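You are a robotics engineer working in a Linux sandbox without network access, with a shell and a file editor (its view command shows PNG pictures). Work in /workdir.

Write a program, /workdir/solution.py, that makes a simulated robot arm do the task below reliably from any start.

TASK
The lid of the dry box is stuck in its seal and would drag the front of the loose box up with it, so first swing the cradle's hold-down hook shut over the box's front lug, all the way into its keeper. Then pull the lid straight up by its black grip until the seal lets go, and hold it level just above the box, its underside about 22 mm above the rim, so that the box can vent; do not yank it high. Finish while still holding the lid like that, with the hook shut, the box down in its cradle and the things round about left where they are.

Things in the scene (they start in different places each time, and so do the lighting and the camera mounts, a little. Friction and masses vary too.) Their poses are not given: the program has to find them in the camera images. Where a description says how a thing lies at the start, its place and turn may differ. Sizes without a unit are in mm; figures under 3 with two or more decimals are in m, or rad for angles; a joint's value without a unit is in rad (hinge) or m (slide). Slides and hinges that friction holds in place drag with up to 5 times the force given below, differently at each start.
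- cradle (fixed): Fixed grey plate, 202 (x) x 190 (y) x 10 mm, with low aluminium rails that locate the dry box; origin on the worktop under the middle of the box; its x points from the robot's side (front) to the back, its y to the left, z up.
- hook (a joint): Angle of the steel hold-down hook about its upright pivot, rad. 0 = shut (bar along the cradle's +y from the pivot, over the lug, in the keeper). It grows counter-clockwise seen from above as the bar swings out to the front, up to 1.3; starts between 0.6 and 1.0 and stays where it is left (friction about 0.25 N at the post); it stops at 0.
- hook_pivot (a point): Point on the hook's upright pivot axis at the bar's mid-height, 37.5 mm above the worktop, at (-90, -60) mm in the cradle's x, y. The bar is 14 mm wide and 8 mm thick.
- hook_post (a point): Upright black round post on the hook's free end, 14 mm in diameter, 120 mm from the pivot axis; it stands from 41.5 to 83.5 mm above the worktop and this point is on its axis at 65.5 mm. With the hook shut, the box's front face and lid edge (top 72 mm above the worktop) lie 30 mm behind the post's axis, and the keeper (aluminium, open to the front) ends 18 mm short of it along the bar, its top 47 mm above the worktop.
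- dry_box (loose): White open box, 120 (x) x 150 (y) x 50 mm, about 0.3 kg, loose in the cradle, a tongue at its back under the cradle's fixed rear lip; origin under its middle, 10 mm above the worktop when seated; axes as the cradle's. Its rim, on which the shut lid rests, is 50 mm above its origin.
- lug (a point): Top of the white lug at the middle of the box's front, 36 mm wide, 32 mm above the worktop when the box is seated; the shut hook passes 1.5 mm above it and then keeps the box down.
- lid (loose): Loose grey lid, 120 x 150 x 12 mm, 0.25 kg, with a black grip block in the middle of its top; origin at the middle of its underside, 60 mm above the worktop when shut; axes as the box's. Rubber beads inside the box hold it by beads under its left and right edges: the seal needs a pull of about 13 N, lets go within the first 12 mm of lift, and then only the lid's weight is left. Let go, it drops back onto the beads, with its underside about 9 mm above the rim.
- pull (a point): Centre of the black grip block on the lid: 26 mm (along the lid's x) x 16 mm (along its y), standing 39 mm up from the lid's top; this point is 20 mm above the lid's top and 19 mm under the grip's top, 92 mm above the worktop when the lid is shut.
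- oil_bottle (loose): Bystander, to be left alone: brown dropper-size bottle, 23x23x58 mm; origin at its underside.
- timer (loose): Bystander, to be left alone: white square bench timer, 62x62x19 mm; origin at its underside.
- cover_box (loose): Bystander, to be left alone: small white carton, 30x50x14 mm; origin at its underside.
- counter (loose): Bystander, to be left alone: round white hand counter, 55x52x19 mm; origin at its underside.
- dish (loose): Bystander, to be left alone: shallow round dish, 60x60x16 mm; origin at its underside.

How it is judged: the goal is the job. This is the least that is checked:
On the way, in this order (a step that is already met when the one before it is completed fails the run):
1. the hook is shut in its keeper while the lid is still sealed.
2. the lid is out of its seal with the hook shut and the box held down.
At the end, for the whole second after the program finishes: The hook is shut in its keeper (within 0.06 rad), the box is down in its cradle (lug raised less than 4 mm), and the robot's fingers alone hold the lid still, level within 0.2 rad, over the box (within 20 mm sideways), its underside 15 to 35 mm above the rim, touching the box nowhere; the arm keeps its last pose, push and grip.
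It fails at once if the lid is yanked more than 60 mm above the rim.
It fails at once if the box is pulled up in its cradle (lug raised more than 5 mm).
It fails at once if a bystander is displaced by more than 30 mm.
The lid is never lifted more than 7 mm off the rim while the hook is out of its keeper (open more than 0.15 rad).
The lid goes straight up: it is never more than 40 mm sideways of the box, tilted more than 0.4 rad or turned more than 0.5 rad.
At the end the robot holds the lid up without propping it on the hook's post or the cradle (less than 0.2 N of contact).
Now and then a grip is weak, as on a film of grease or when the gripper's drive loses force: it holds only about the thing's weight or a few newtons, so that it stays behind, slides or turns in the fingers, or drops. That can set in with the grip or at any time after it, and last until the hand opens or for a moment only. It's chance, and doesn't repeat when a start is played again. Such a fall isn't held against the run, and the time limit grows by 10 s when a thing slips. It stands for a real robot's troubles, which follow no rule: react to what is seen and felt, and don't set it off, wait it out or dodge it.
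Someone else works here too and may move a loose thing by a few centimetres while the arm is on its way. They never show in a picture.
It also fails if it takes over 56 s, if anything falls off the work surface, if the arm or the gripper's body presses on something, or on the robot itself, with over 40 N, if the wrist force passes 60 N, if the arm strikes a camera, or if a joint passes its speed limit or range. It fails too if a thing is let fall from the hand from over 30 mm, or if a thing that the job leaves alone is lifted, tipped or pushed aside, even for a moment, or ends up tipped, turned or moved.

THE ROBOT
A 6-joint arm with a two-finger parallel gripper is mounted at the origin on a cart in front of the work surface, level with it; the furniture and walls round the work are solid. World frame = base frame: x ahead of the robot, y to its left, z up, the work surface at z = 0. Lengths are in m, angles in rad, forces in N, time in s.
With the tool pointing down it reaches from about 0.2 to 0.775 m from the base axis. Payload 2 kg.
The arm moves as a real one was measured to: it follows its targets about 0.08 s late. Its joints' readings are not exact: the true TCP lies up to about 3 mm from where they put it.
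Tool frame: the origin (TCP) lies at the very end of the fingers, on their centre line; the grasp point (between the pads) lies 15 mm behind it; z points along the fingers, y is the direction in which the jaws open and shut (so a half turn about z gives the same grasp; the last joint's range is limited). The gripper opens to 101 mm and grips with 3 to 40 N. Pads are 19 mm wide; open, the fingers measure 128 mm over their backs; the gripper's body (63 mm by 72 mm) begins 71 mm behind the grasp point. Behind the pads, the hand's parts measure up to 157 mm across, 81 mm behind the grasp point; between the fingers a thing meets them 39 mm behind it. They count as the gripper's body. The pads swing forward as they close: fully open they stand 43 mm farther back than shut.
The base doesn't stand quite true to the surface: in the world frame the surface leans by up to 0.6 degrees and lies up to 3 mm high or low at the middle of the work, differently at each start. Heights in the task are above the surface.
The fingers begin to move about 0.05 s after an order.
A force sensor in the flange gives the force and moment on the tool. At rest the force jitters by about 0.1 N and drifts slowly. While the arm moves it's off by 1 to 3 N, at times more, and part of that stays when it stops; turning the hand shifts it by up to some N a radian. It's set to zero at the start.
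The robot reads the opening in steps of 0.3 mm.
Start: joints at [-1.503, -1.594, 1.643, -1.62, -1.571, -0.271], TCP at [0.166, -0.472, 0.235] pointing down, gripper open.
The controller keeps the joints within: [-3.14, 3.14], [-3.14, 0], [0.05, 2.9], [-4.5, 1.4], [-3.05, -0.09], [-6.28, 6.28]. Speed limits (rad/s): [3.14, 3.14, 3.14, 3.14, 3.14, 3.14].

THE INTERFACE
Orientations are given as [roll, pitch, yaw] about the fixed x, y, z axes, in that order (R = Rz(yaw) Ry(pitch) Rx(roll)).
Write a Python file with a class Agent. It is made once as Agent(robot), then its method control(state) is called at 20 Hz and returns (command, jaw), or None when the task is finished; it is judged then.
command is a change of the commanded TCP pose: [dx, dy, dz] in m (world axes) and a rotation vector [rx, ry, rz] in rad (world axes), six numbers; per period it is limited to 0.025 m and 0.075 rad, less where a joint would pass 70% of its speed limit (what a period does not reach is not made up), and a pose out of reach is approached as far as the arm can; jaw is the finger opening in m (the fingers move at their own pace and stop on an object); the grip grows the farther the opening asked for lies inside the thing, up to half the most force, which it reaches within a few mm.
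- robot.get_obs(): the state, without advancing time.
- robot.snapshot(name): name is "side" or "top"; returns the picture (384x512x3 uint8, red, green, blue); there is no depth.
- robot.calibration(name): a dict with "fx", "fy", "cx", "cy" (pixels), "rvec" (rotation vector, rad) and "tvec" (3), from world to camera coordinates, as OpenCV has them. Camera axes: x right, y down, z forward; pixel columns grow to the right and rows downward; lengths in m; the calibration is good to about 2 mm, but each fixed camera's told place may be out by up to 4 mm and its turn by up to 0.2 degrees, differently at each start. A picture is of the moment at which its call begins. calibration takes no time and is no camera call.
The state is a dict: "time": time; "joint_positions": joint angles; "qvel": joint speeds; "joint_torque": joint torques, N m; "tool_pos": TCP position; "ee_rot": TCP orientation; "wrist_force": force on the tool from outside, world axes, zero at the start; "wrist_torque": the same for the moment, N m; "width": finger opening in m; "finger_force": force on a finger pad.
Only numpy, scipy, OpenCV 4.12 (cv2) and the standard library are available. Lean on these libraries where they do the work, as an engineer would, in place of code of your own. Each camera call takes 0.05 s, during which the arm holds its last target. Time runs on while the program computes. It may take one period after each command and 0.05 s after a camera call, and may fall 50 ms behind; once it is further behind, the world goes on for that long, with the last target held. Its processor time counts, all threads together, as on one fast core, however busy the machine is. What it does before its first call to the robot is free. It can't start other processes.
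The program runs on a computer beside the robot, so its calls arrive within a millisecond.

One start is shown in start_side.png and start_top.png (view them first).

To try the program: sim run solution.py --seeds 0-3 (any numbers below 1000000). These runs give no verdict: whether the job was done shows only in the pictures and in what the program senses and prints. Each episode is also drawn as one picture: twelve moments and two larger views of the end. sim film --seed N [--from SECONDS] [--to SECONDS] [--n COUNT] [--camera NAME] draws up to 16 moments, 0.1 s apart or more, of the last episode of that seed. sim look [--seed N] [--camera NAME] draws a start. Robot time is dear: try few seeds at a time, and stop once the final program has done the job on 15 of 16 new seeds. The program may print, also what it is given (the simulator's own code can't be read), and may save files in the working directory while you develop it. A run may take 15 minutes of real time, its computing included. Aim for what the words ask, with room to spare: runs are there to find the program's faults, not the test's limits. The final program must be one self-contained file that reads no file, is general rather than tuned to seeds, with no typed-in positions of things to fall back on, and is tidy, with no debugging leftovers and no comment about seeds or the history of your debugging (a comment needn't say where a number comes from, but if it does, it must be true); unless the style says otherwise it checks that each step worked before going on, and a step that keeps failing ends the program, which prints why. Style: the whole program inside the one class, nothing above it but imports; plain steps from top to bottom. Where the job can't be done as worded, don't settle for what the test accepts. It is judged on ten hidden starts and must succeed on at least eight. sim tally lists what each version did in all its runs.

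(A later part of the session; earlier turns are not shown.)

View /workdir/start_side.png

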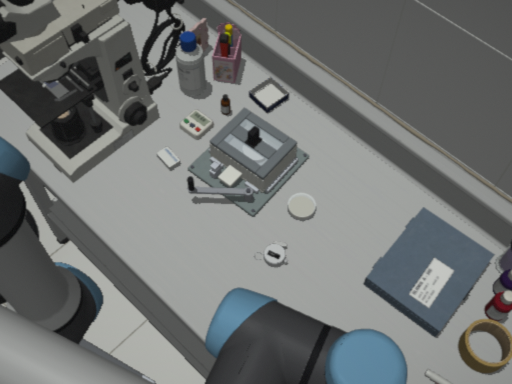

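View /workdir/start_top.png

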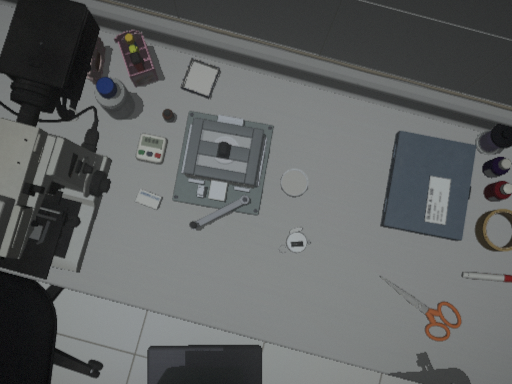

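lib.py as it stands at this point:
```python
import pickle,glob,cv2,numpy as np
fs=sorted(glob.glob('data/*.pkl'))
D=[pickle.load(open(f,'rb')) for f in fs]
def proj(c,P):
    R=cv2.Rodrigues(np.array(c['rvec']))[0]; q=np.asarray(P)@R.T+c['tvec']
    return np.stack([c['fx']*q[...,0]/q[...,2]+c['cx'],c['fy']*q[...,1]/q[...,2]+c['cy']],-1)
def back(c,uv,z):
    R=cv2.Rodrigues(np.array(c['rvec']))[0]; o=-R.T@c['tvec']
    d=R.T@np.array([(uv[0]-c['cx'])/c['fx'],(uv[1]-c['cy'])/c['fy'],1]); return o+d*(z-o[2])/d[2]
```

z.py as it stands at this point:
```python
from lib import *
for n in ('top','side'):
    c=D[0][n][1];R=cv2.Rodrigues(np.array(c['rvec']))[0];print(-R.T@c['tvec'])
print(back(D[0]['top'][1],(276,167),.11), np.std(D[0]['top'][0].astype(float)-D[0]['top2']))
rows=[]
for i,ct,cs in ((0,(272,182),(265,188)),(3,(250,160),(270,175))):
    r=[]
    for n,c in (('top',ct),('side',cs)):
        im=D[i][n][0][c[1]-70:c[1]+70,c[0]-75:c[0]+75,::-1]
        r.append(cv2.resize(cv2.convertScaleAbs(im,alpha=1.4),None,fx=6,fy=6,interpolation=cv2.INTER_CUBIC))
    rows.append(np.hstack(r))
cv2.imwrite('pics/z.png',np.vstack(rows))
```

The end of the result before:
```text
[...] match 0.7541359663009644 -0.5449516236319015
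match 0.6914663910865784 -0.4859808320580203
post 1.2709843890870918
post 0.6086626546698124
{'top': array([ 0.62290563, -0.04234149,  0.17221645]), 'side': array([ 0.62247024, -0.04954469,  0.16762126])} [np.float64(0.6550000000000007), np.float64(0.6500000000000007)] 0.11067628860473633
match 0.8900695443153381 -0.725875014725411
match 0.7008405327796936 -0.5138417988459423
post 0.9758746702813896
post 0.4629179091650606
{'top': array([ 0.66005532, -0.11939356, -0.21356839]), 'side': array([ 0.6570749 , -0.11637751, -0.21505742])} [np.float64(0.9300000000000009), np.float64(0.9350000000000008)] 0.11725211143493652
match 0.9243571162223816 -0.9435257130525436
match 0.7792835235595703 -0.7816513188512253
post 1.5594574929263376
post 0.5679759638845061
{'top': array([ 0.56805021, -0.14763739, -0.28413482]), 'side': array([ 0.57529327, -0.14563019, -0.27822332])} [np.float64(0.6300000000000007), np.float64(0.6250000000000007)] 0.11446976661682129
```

```bash
cd /workdir; time sim run dev.py --seeds 0-1; python3 -c "import matplotlib"
```

```text
seed 0: ran (21.68 s, 0.23 s of it while the program computed)
  peaks (forces smoothed over 0.04 s; joint_speed as a share of its limit): {'wrist_N': 19.39, 'joint_speed': 0.62}
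  printed:
    match 0.9135256409645081 -0.900405762875247
    match 0.7608097195625305 -0.7842275971230731
    post 1.314439432333193
    {'top': array([ 0.62928999, -0.15021576, -0.29201799]), 'side': array([ 0.62064224, -0.14905549, -0.29506734])} 0.6500000000000007
    stop -0.006000000000000116 -0.00034590200362444415
    runs/1156.pkl
seed 1: ran (21.52 s, 0.22 s of it while the program computed)
  peaks (forces smoothed over 0.04 s; joint_speed as a share of its limit): {'wrist_N': 19.49, 'joint_speed': 0.44}
  printed:
    match 0.9014782309532166 -0.8932352527172359
    match 0.7430396676063538 -0.7104765759383836
    post 1.3967525777630412
    {'top': array([ 0.65326   , -0.13807441,  0.26785852]), 'side': array([ 0.65454846, -0.14709492,  0.2645042 ])} 0.8500000000000009
    stop -0.013000000000000123 0.00044698411148928963
    runs/1157.pkl
seed 0 drawn, picture: /workdir/pics/film_14_0.png
seed 1 drawn, picture: /workdir/pics/film_14_1.png
2 run

real	0m53.762s
user	0m0.041s
sys	0m0.007s
Traceback (most recent call last):
  File "<string>", line 1, in <module>
    import matplotlib
ModuleNotFoundError: No module named 'matplotlib'
```

View /workdir/pics/film_14_0.png

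```bash
cd /workdir; cat > show.py <<'E'
import pickle,sys,numpy as np,cv2
from lib import proj
def load(n): return pickle.load(open(f'runs/{n}.pkl','rb'))
def table(n,t0,t1,step=1):
    r=load(n); p=r['seen']['top']; c,s=np.cos(p[2]),np.sin(p[2]); R=np.array([[c,s,0],[-s,c,0],[0,0,1]])
    for l in [l for l in r['log'] if t0<=l['time']<=t1][::step]:
        print('%.2f'%l['time'],(R@(l['tool_pos']-[p[0],p[1],0])*1e3).round(1),(R@(l['cmd']-l['tool_pos'])*1e3).round(1),(R@l['wrist_force']).round(1),'jaw %.1f w %.1f ff %.1f'%(l['jaw']*1e3,l['width']*1e3,l['finger_force']))
def pics(ns,cam='side',sel=None,f=3,cols=6):
    ims=[]
    for n in ns:
        r=load(n); p=r['seen'][cam]; L=[x for x in r['pics'] if x[1]==cam]
        for t,_,im,c in (L if sel is None else [L[i] for i in sel]):
            u,v=proj(c,[p[0]-.03,p[1],.08]).astype(int)
            a=cv2.resize(cv2.convertScaleAbs(im[v-65:v+65,u-65:u+65,::-1],alpha=1.3),None,fx=f,fy=f,interpolation=cv2.INTER_CUBIC)
            cv2.putText(a,'%s %.1f'%(n,t),(4,16),0,.55,(0,0,255),2); ims.append(a)
    while len(ims)%cols: ims.append(ims[0]*0)
    cv2.imwrite('pics/z.png',np.vstack([np.hstack(ims[i:i+cols]) for i in range(0,len(ims),cols)]))
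E
python3 -c "
from show import *
r=load(1156);print(r['marks']);m=dict(r['marks'])
table(1156,m['down'],m['swung'],6);table(1156,m['swung'],m['stop']+.5,2);table(1156,m['around'],m['gripped'],2);table(1156,m['gripped'],99)
pics([1156,1157],sel=[1,2,3,4,5,6],cols=4,f=4)"
```

View /workdir/pics/z.png

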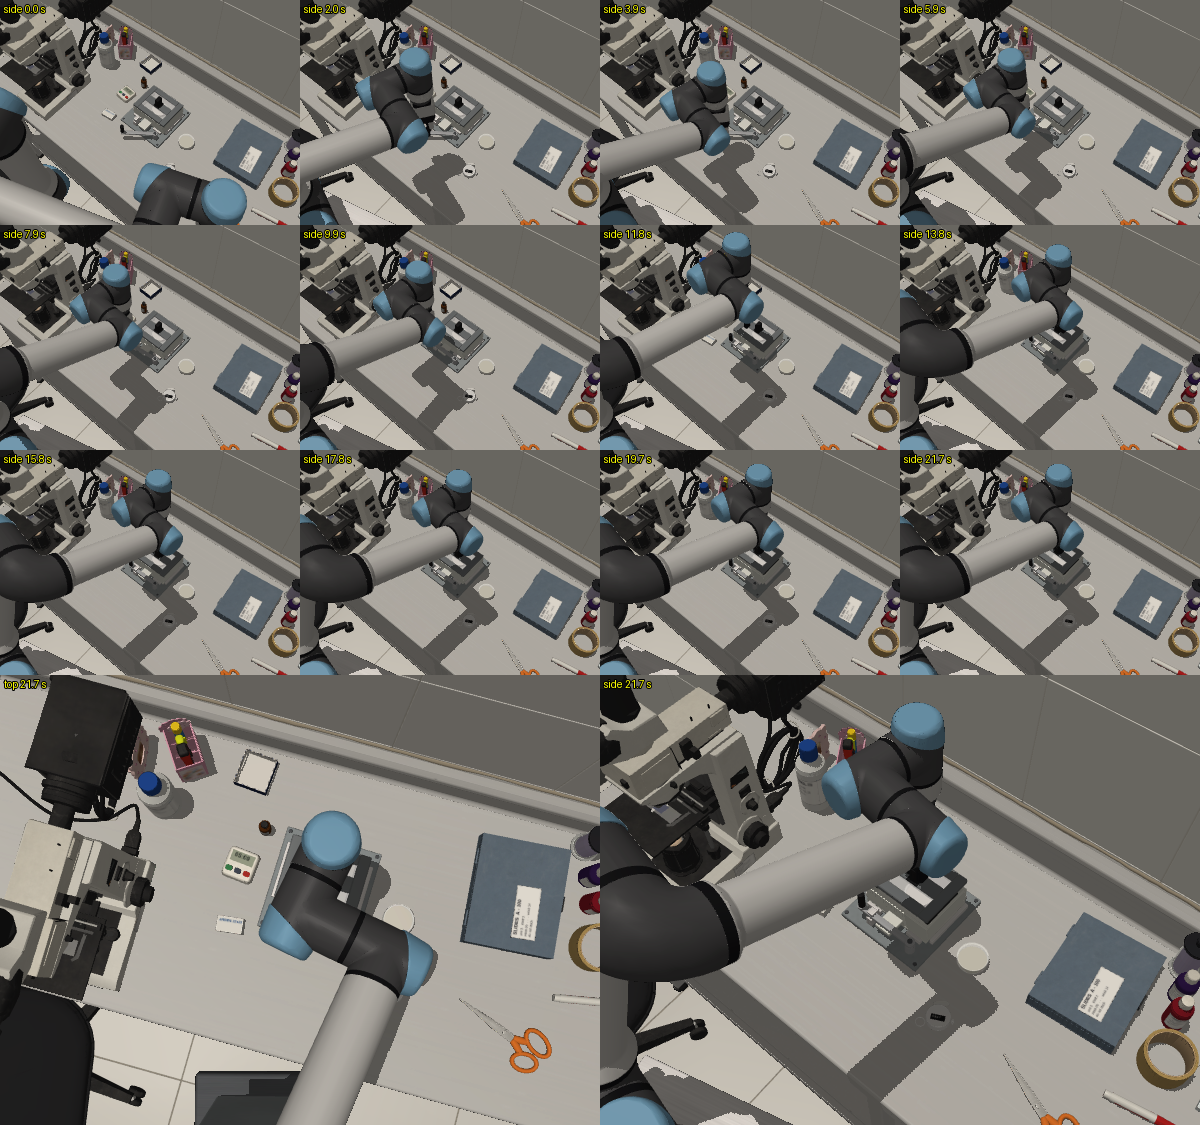

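```text
[('above', 2.5333), ('down', 3.8333), ('swung', 7.7333), ('stop', 9.8833), ('up', 11.1833), ('overlid', 12.3833), ('around', 13.7833), ('gripped', 17.7333), ('lifted', 20.2833)]
3.83 [-193.1    8.5   62. ] [0. 0. 0.] [ 6.1 -4.2 -0. ] jaw 0.0 w -0.0 ff 0.0
4.13 [-190.6   12.    62. ] [ 1.9  2.5 -0. ] [ 6.7 -5.6 -0. ] jaw 0.0 w -0.0 ff 0.0
4.43 [-185.9   17.9   62. ] [2.  2.4 0. ] [ 5.8 -4.6 -0.3] jaw 0.0 w -0.0 ff 0.0
4.73 [-180.9   23.4   62. ] [ 2.2  2.2 -0. ] [ 6.3 -5.4  0.3] jaw 0.0 w -0.0 ff 0.4
5.03 [-175.6   28.6   62. ] [ 2.3  2.2 -0. ] [ 6.  -6.4  0.3] jaw 0.0 w 0.0 ff 0.4
5.33 [-169.9   33.4   62. ] [ 2.4  2.1 -0. ] [ 5.6 -6.8  0. ] jaw 0.0 w 0.0 ff 0.4
5.63 [-163.9   37.9   62. ] [ 2.5  1.9 -0. ] [ 5.2 -7.2  0.5] jaw 0.0 w 0.0 ff 0.5
5.93 [-157.7   42.1   62. ] [ 2.6  1.8 -0. ] [ 6.3 -7.5  0.6] jaw 0.0 w 0.0 ff 0.5
6.23 [-151.3   45.9   62. ] [ 2.7  1.6 -0. ] [ 5.4 -8.8  0.4] jaw 0.0 w 0.0 ff 0.5
6.53 [-144.6   49.2   62. ] [ 2.8  1.4 -0. ] [ 5.2 -9.2  0.5] jaw 0.0 w 0.0 ff 0.5
6.83 [-137.8   52.2   62. ] [ 2.9  1.2 -0. ] [ 5.3 -8.8  0.4] jaw 0.0 w 0.0 ff 0.5
7.13 [-130.7   54.7   62. ] [ 3.   1.1 -0. ] [ 4.7 -8.9  1.1] jaw 0.0 w 0.0 ff 0.5
7.43 [-124.3   56.6   62. ] [ 0.2  0.2 -0. ] [ 5.3 -9.2  0.4] jaw 0.0 w 0.0 ff 0.5
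7.73 [-124.2   56.6   62. ] [ 0.   0.1 -0. ] [ 5.5 -9.   0.3] jaw 0.0 w 0.0 ff 0.4
7.73 [-124.2   56.6   62. ] [ 0.   0.1 -0. ] [ 5.5 -9.   0.3] jaw 0.0 w 0.0 ff 0.4
7.93 [-124.2   56.6   62. ] [ 0.   0.1 -0. ] [ 5.6 -9.   0. ] jaw 0.0 w 0.0 ff 0.4
8.03 [-124.2   56.6   62. ] [ 0.   0.1 -0. ] [ 5.4 -9.3  0.1] jaw 0.0 w 0.0 ff 0.4
8.13 [-124.1   56.7   62. ] [ 0.8  0.3 -0. ] [ 5.4 -9.2 -0.2] jaw 0.0 w 0.0 ff 0.5
8.23 [-123.5   56.8   62. ] [ 1.1  0.4 -0. ] [ 5.  -9.4  0.7] jaw 0.0 w 0.0 ff 0.5
8.33 [-122.7   57.    62. ] [ 1.1  0.4 -0. ] [  5.2 -10.1   0.9] jaw 0.0 w 0.0 ff 0.5
8.43 [-121.9   57.2   62. ] [ 1.1  0.4 -0. ] [ 4.6 -9.8  0.6] jaw 0.0 w 0.0 ff 0.5
8.53 [-121.1   57.4   62. ] [ 1.1  0.4 -0. ] [ 4.9 -8.9  0.3] jaw 0.0 w 0.0 ff 0.5
8.63 [-120.2   57.6   62. ] [ 1.1  0.3 -0. ] [ 5.  -9.8 -0.1] jaw 0.0 w 0.0 ff 0.5
8.73 [-119.4   57.8   62. ] [ 1.1  0.3 -0. ] [ 5.3 -9.2  0.7] jaw 0.0 w 0.0 ff 0.5
8.83 [-118.6   58.    62. ] [ 1.1  0.3 -0. ] [ 4.6 -9.4  0.3] jaw 0.0 w 0.0 ff 0.5
8.93 [-117.7   58.1   62. ] [ 1.1  0.3 -0. ] [ 4.2 -9.7  0.6] jaw 0.0 w 0.0 ff 0.5
9.03 [-116.9   58.3   62. ] [ 1.1  0.3 -0. ] [  4.7 -10.2   1.1] jaw 0.0 w 0.0 ff 0.5
9.13 [-116.1   58.5   62. ] [ 1.1  0.3 -0. ] [ 4.6 -9.7  0.7] jaw 0.0 w 0.0 ff 0.5
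9.23 [-115.2   58.6   62. ] [ 1.1  0.3 -0. ] [ 4.4 -9.7  0.6] jaw 0.0 w 0.0 ff 0.5
9.33 [-114.4   58.8   62. ] [ 1.1  0.3 -0. ] [ 4.9 -9.4  0.7] jaw 0.0 w 0.0 ff 0.5
9.43 [-113.6   58.9   62. ] [ 1.1  0.3 -0. ] [ 4.5 -9.7  0.7] jaw 0.0 w 0.0 ff 0.5
9.53 [-112.7   59.    62. ] [ 1.1  0.3 -0. ] [ 5.2 -9.8  0.2] jaw 0.0 w 0.0 ff 0.5
9.63 [-111.9   59.2   62. ] [ 1.1  0.3 -0. ] [ 4.8 -9.8  0.6] jaw 0.0 w 0.0 ff 0.5
9.73 [-111.1   59.3   62. ] [ 1.1  0.3 -0. ] [  4.7 -10.    0.5] jaw 0.0 w 0.0 ff 0.5
9.83 [-110.4   59.4   62. ] [1.2 0.3 0. ] [  1.5 -10.2   2.7] jaw 0.0 w 0.0 ff 2.1
9.93 [-110.1   59.5   61.9] [-1.   0.2  0.1] [ -4.1 -10.6   6.3] jaw 0.0 w 0.0 ff 4.7
10.03 [-110.9   59.5   62. ] [-4.3  0.2  0. ] [ 5.6 -8.6 -0.4] jaw 0.0 w 0.0 ff 0.0
10.13 [-114.1   59.7   62. ] [-3.  0.  0.] [ 6.3 -8.4 -0.6] jaw 0.0 w -0.0 ff 0.0
10.23 [-116.6   59.7   62.1] [-0.5 -0.  -0.1] [ 5.4 -9.1 -0.2] jaw 0.0 w -0.0 ff 0.0
10.33 [-117.1   59.7   62. ] [-0. -0. -0.] [ 6.2 -9.1 -0.3] jaw 0.0 w -0.0 ff 0.0
13.78 [-3.8 -0.5 85. ] [ 0. -0.  0.] [ 5.9 -8.9  0.2] jaw 44.0 w 44.0 ff 0.0
13.98 [-3.8 -0.5 85. ] [ 0. -0.  0.] [ 6.  -9.1  0.2] jaw 44.0 w 44.0 ff 0.0
14.08 [-3.8 -0.5 85. ] [ 0. -0.  0.] [ 5.9 -9.1  0.2] jaw 43.4 w 44.0 ff 0.0
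14.18 [-3.8 -0.6 85. ] [0. 0. 0.] [ 6.  -9.1  0.2] jaw 42.2 w 43.5 ff 0.0
14.28 [-3.8 -0.5 85. ] [ 0. -0.  0.] [ 5.7 -9.1  0.1] jaw 41.0 w 42.3 ff 0.0
14.38 [-3.8 -0.5 85. ] [ 0. -0.  0.] [ 5.8 -9.1 -0.1] jaw 39.8 w 40.9 ff 0.0
14.48 [-3.8 -0.6 85. ] [0. 0. 0.] [ 5.8 -9.1  0.1] jaw 38.6 w 39.8 ff 0.0
14.58 [-3.8 -0.5 85. ] [ 0. -0.  0.] [ 5.9 -8.9 -0.1] jaw 37.4 w 38.6 ff 0.0
14.68 [-3.8 -0.6 85. ] [0. 0. 0.] [ 5.7 -9.  -0. ] jaw 36.2 w 37.5 ff 0.0
14.78 [-3.8 -0.6 85. ] [0. 0. 0.] [ 5.8 -9.1  0.1] jaw 35.0 w 36.4 ff 0.0
14.88 [-3.8 -0.5 85. ] [ 0. -0.  0.] [ 5.8 -9.2 -0. ] jaw 33.8 w 34.9 ff 0.0
14.98 [-3.8 -0.6 85. ] [0. 0. 0.] [ 5.8 -9.1  0. ] jaw 32.6 w 33.8 ff 0.0
15.08 [-3.8 -0.5 85. ] [ 0. -0.  0.] [ 5.6 -8.9  0.1] jaw 31.4 w 32.7 ff 0.0
15.18 [-3.8 -0.5 85. ] [ 0. -0.  0.] [ 5.7 -9.   0.1] jaw 30.2 w 31.5 ff 0.0
15.28 [-3.8 -0.5 85. ] [ 0. -0.  0.] [ 6.  -9.   0.1] jaw 29.0 w 30.1 ff 0.0
15.38 [-3.8 -0.5 85. ] [ 0. -0.  0.] [ 5.7 -9.3 -0. ] jaw 27.8 w 29.0 ff 0.0
15.48 [-3.8 -0.5 85. ] [ 0. -0.  0.] [ 5.6 -9.1  0.2] jaw 26.6 w 27.8 ff 0.0
15.58 [-3.8 -0.6 85. ] [0. 0. 0.] [ 5.9 -9.1  0.1] jaw 25.4 w 26.7 ff 0.0
15.68 [-3.8 -0.5 85. ] [ 0. -0.  0.] [ 6.2 -9.   0.1] jaw 24.2 w 25.3 ff 0.0
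15.78 [-3.8 -0.6 85. ] [-0.  0. -0.] [ 6.1 -9.1  0.1] jaw 23.0 w 24.1 ff 0.0
15.88 [-3.8 -0.5 85. ] [ 0. -0.  0.] [ 6.1 -9.2  0. ] jaw 21.8 w 23.0 ff 0.0
15.98 [-3.8 -0.5 85. ] [ 0. -0.  0.] [ 5.9 -8.9  0. ] jaw 20.6 w 21.9 ff 0.0
16.08 [-3.8 -0.5 85. ] [ 0. -0.  0.] [ 5.9 -9.4  0. ] jaw 19.4 w 20.7 ff 0.0
16.18 [-3.8 -0.7 85.1] [-0.  -0.4 -0.1] [  5.5 -10.2   0.7] jaw 19.4 w 19.3 ff 0.5
16.28 [-3.8 -1.  85. ] [-0.  -0.2 -0. ] [ 5.5 -9.1 -0.1] jaw 18.2 w 19.3 ff 0.0
16.38 [-3.8 -1.3 85. ] [-0.  -0.1 -0. ] [  5.  -10.3   0.9] jaw 17.6 w 18.2 ff 0.5
16.48 [-3.7 -1.5 85.1] [-0.  -0.3 -0.1] [ 5.8 -9.3  0.2] jaw 17.0 w 17.6 ff 0.1
16.58 [-3.8 -1.8 85. ] [-0.  0. -0.] [ 5.6 -9.2  0.4] jaw 15.8 w 17.0 ff 0.2
16.68 [-3.7 -2.  85.1] [-0.1 -0.  -0.1] [ 5.  -9.9  1.1] jaw 15.2 w 15.9 ff 2.8
16.78 [-3.7 -2.1 85.2] [-0.1  0.  -0.2] [ 5.  -9.1  1.8] jaw 14.0 w 15.9 ff 9.0
16.88 [-3.7 -2.1 85.2] [-0.1  0.  -0.2] [ 4.9 -8.9  2.5] jaw 12.8 w 15.6 ff 17.2
16.98 [-3.7 -2.1 85.2] [-0.1  0.  -0.2] [ 5.  -8.7  2.6] jaw 11.6 w 15.6 ff 17.2
17.08 [-3.7 -2.1 85.2] [-0.1  0.  -0.2] [ 4.9 -8.9  2.4] jaw 10.4 w 15.6 ff 17.2
17.18 [-3.7 -2.1 85.2] [-0.1  0.  -0.2] [ 4.8 -9.   2.4] jaw 9.2 w 15.6 ff 17.2
17.28 [-3.7 -2.1 85.2] [-0.1  0.  -0.2] [ 4.8 -8.7  2.4] jaw 8.0 w 15.6 ff 17.2
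17.38 [-3.7 -2.1 85.2] [-0.1  0.  -0.2] [ 5.  -8.9  2.4] jaw 0.0 w 15.6 ff 17.2
17.48 [-3.7 -2.1 85.2] [-0.1  0.  -0.2] [ 4.7 -8.9  2.1] jaw 0.0 w 15.6 ff 17.2
17.58 [-3.7 -2.1 85.2] [-0.1  0.  -0.2] [ 4.7 -9.   2.4] jaw 0.0 w 15.6 ff 17.2
17.68 [-3.7 -2.1 85.2] [-0.1  0.  -0.2] [ 4.6 -8.9  2.3] jaw 0.0 w 15.6 ff 17.2
17.73 [-3.7 -2.1 85.2] [-0.1  0.  -0.2] [ 4.8 -8.9  2.1] jaw 0.0 w 15.6 ff 17.2
17.88 [-3.7 -2.1 85.2] [-0.1  0.  -0.1] [ 4.7 -9.   2.1] jaw 0.0 w 15.6 ff 17.2
17.93 [-3.7 -2.1 85.2] [-0.1  0.   0.1] [ 5.3 -8.8  1.6] jaw 0.0 w 15.6 ff 17.1
17.98 [-3.7 -2.1 85.3] [-0.1  0.   0.4] [ 6.  -9.  -0.4] jaw 0.0 w 15.6 ff 17.2
18.03 [-3.8 -2.1 85.3] [-0.   0.   0.7] [ 6.4 -9.1 -1.6] jaw 0.0 w 15.6 ff 17.4
18.08 [-3.9 -2.1 85.4] [0.1 0.  1. ] [ 6.1 -8.6 -2.9] jaw 0.0 w 15.6 ff 17.5
18.13 [-4.  -2.1 85.6] [0.2 0.  1.3] [ 5.9 -8.8 -3.4] jaw 0.0 w 15.6 ff 17.6
18.18 [-4.1 -2.1 85.8] [0.3 0.  1.6] [ 5.8 -8.9 -6.4] jaw 0.0 w 15.6 ff 17.8
18.23 [-4.2 -2.  86.1] [ 0.4 -0.1  2. ] [ 5.5 -9.2 -6.6] jaw 0.0 w 15.6 ff 17.9
18.28 [-4.2 -2.  86.5] [ 0.5 -0.1  2.2] [ 6.2 -8.7 -6.8] jaw 0.0 w 15.6 ff 17.9
18.33 [-4.2 -2.  87.1] [ 0.5 -0.1  2.4] [ 6.2 -9.2 -6.5] jaw 0.0 w 15.6 ff 17.9
18.38 [-4.4 -1.9 87.5] [ 0.6 -0.1  2.7] [  8.   -8.3 -14.8] jaw 0.0 w 15.3 ff 18.7
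18.43 [-4.6 -1.9 87.7] [ 0.8 -0.1  3.3] [  8.4  -9.1 -19.7] jaw 0.0 w 15.3 ff 19.2
18.48 [-4.8 -1.9 88. ] [ 1.  -0.2  3.9] [  8.4  -9.1 -20. ] jaw 0.0 w 15.3 ff 19.6
18.53 [-4.8 -1.9 88.8] [ 1.  -0.2  4. ] [  6.9  -9.  -16. ] jaw 0.0 w 15.3 ff 20.1
18.58 [-4.8 -1.9 89.8] [ 1.  -0.1  3.9] [  5.7  -8.9 -13.4] jaw 0.0 w 15.3 ff 20.5
18.63 [-4.7 -1.9 90.8] [ 0.9 -0.1  3.8] [  4.9  -8.6 -12.1] jaw 0.0 w 15.3 ff 20.9
18.68 [-4.6 -1.9 91.9] [ 0.8 -0.1  3.6] [ 4.3 -8.7 -9.7] jaw 0.0 w 15.3 ff 21.1
18.73 [-4.5 -2.  93. ] [ 0.7 -0.1  3.4] [ 4.9 -8.7 -8.4] jaw 0.0 w 15.3 ff 21.4
18.78 [-4.4 -2.  94.1] [ 0.6 -0.1  3.3] [ 5.4 -8.4 -6.8] jaw 0.0 w 15.3 ff 21.5
18.83 [-4.2 -2.  95.3] [ 0.4 -0.1  3.1] [ 4.9 -8.5 -3.3] jaw 0.0 w 15.3 ff 22.2
18.88 [-4.  -2.  96.5] [ 0.3 -0.   2.7] [ 5.8 -8.6 -2.4] jaw 0.0 w 15.3 ff 22.2
18.93 [-4.  -2.  97.6] [ 0.2 -0.1  2.5] [ 6.2 -8.8 -3.2] jaw 0.0 w 15.3 ff 22.2
18.98 [-4.  -2.  98.5] [ 0.2 -0.   2.5] [ 5.9 -9.2 -3.3] jaw 0.0 w 15.3 ff 22.2
19.03 [-4.  -2.  99.4] [ 0.2 -0.   2.4] [ 5.8 -9.  -3. ] jaw 0.0 w 15.3 ff 22.2
19.08 [ -4.   -2.  100.2] [ 0.2 -0.   2.3] [ 5.7 -9.  -3.1] jaw 0.0 w 15.3 ff 22.2
19.13 [ -4.   -2.  101.1] [ 0.2 -0.   2.2] [ 5.8 -8.8 -2.9] jaw 0.0 w 15.3 ff 22.2
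19.18 [ -4.   -2.  101.9] [ 0.2 -0.   2.1] [ 5.1 -8.9 -2.7] jaw 0.0 w 15.3 ff 22.2
19.23 [ -4.   -2.  102.6] [ 0.2 -0.   1.9] [ 5.2 -8.2 -2.6] jaw 0.0 w 15.3 ff 22.2
19.28 [ -4.   -2.  103.3] [ 0.2 -0.   1.8] [ 5.2 -8.7 -3.2] jaw 0.0 w 15.3 ff 22.2
19.33 [ -4.  -2. 104.] [ 0.2 -0.   1.6] [ 5.1 -9.1 -3.6] jaw 0.0 w 15.3 ff 22.2
19.38 [ -4.   -2.  104.6] [ 0.2 -0.   1.5] [ 5.2 -8.9 -3.3] jaw 0.0 w 15.3 ff 22.2
19.43 [ -4.   -2.  105.1] [ 0.2 -0.   1.3] [ 5.4 -8.7 -3. ] jaw 0.0 w 15.3 ff 22.2
19.48 [ -4.   -2.  105.5] [ 0.2 -0.   1.1] [ 5.5 -8.7 -3.3] jaw 0.0 w 15.3 ff 22.2
19.53 [ -4.   -2.  105.9] [ 0.2 -0.   0.9] [ 5.7 -8.6 -3. ] jaw 0.0 w 15.3 ff 22.2
19.58 [ -4.   -2.  106.2] [ 0.2 -0.   0.7] [ 6.1 -8.2 -2.9] jaw 0.0 w 15.3 ff 22.2
19.63 [ -3.9  -2.  106.5] [ 0.2 -0.   0.5] [ 5.9 -8.  -2.7] jaw 0.0 w 15.3 ff 22.2
19.68 [ -3.9  -2.  106.6] [ 0.2 -0.   0.4] [ 5.6 -8.3 -2.6] jaw 0.0 w 15.3 ff 22.2
19.73 [ -3.9  -2.  106.7] [ 0.1 -0.   0.3] [ 5.8 -8.4 -2.3] jaw 0.0 w 15.3 ff 22.2
19.78 [ -4.   -2.  106.7] [ 0.2 -0.   0.3] [ 6.  -8.2 -2.5] jaw 0.0 w 15.3 ff 22.2
19.83 [ -4.   -2.  106.7] [ 0.2 -0.   0.3] [ 5.8 -8.3 -2.5] jaw 0.0 w 15.3 ff 22.2
19.88 [ -4.   -2.  106.7] [ 0.2 -0.   0.3] [ 5.7 -8.3 -2.5] jaw 0.0 w 15.3 ff 22.2
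19.93 [ -4.   -2.  106.7] [ 0.2 -0.   0.3] [ 5.6 -8.2 -2.9] jaw 0.0 w 15.3 ff 22.2
19.98 [ -4.   -2.  106.7] [ 0.2 -0.   0.3] [ 5.6 -8.6 -2.7] jaw 0.0 w 15.3 ff 22.2
20.03 [ -4.   -2.  106.7] [ 0.2 -0.   0.3] [ 5.9 -8.5 -2.6] jaw 0.0 w 15.3 ff 22.2
20.08 [ -4.   -2.  106.7] [ 0.2 -0.   0.3] [ 5.5 -8.4 -2.6] jaw 0.0 w 15.3 ff 22.2
20.13 [ -4.   -2.  106.7] [ 0.2 -0.   0.3] [ 5.6 -8.4 -2.5] jaw 0.0 w 15.3 ff 22.2
20.18 [ -4.   -2.  106.7] [ 0.2 -0.   0.3] [ 5.8 -8.3 -2.7] jaw 0.0 w 15.3 ff 22.2
20.23 [ -4.   -2.  106.7] [ 0.2 -0.   0.3] [ 5.9 -8.4 -2.7] jaw 0.0 w 15.3 ff 22.2
20.28 [ -4.   -2.  106.7] [ 0.2 -0.   0.3] [ 5.6 -8.6 -2.5] jaw 0.0 w 15.3 ff 22.2
```

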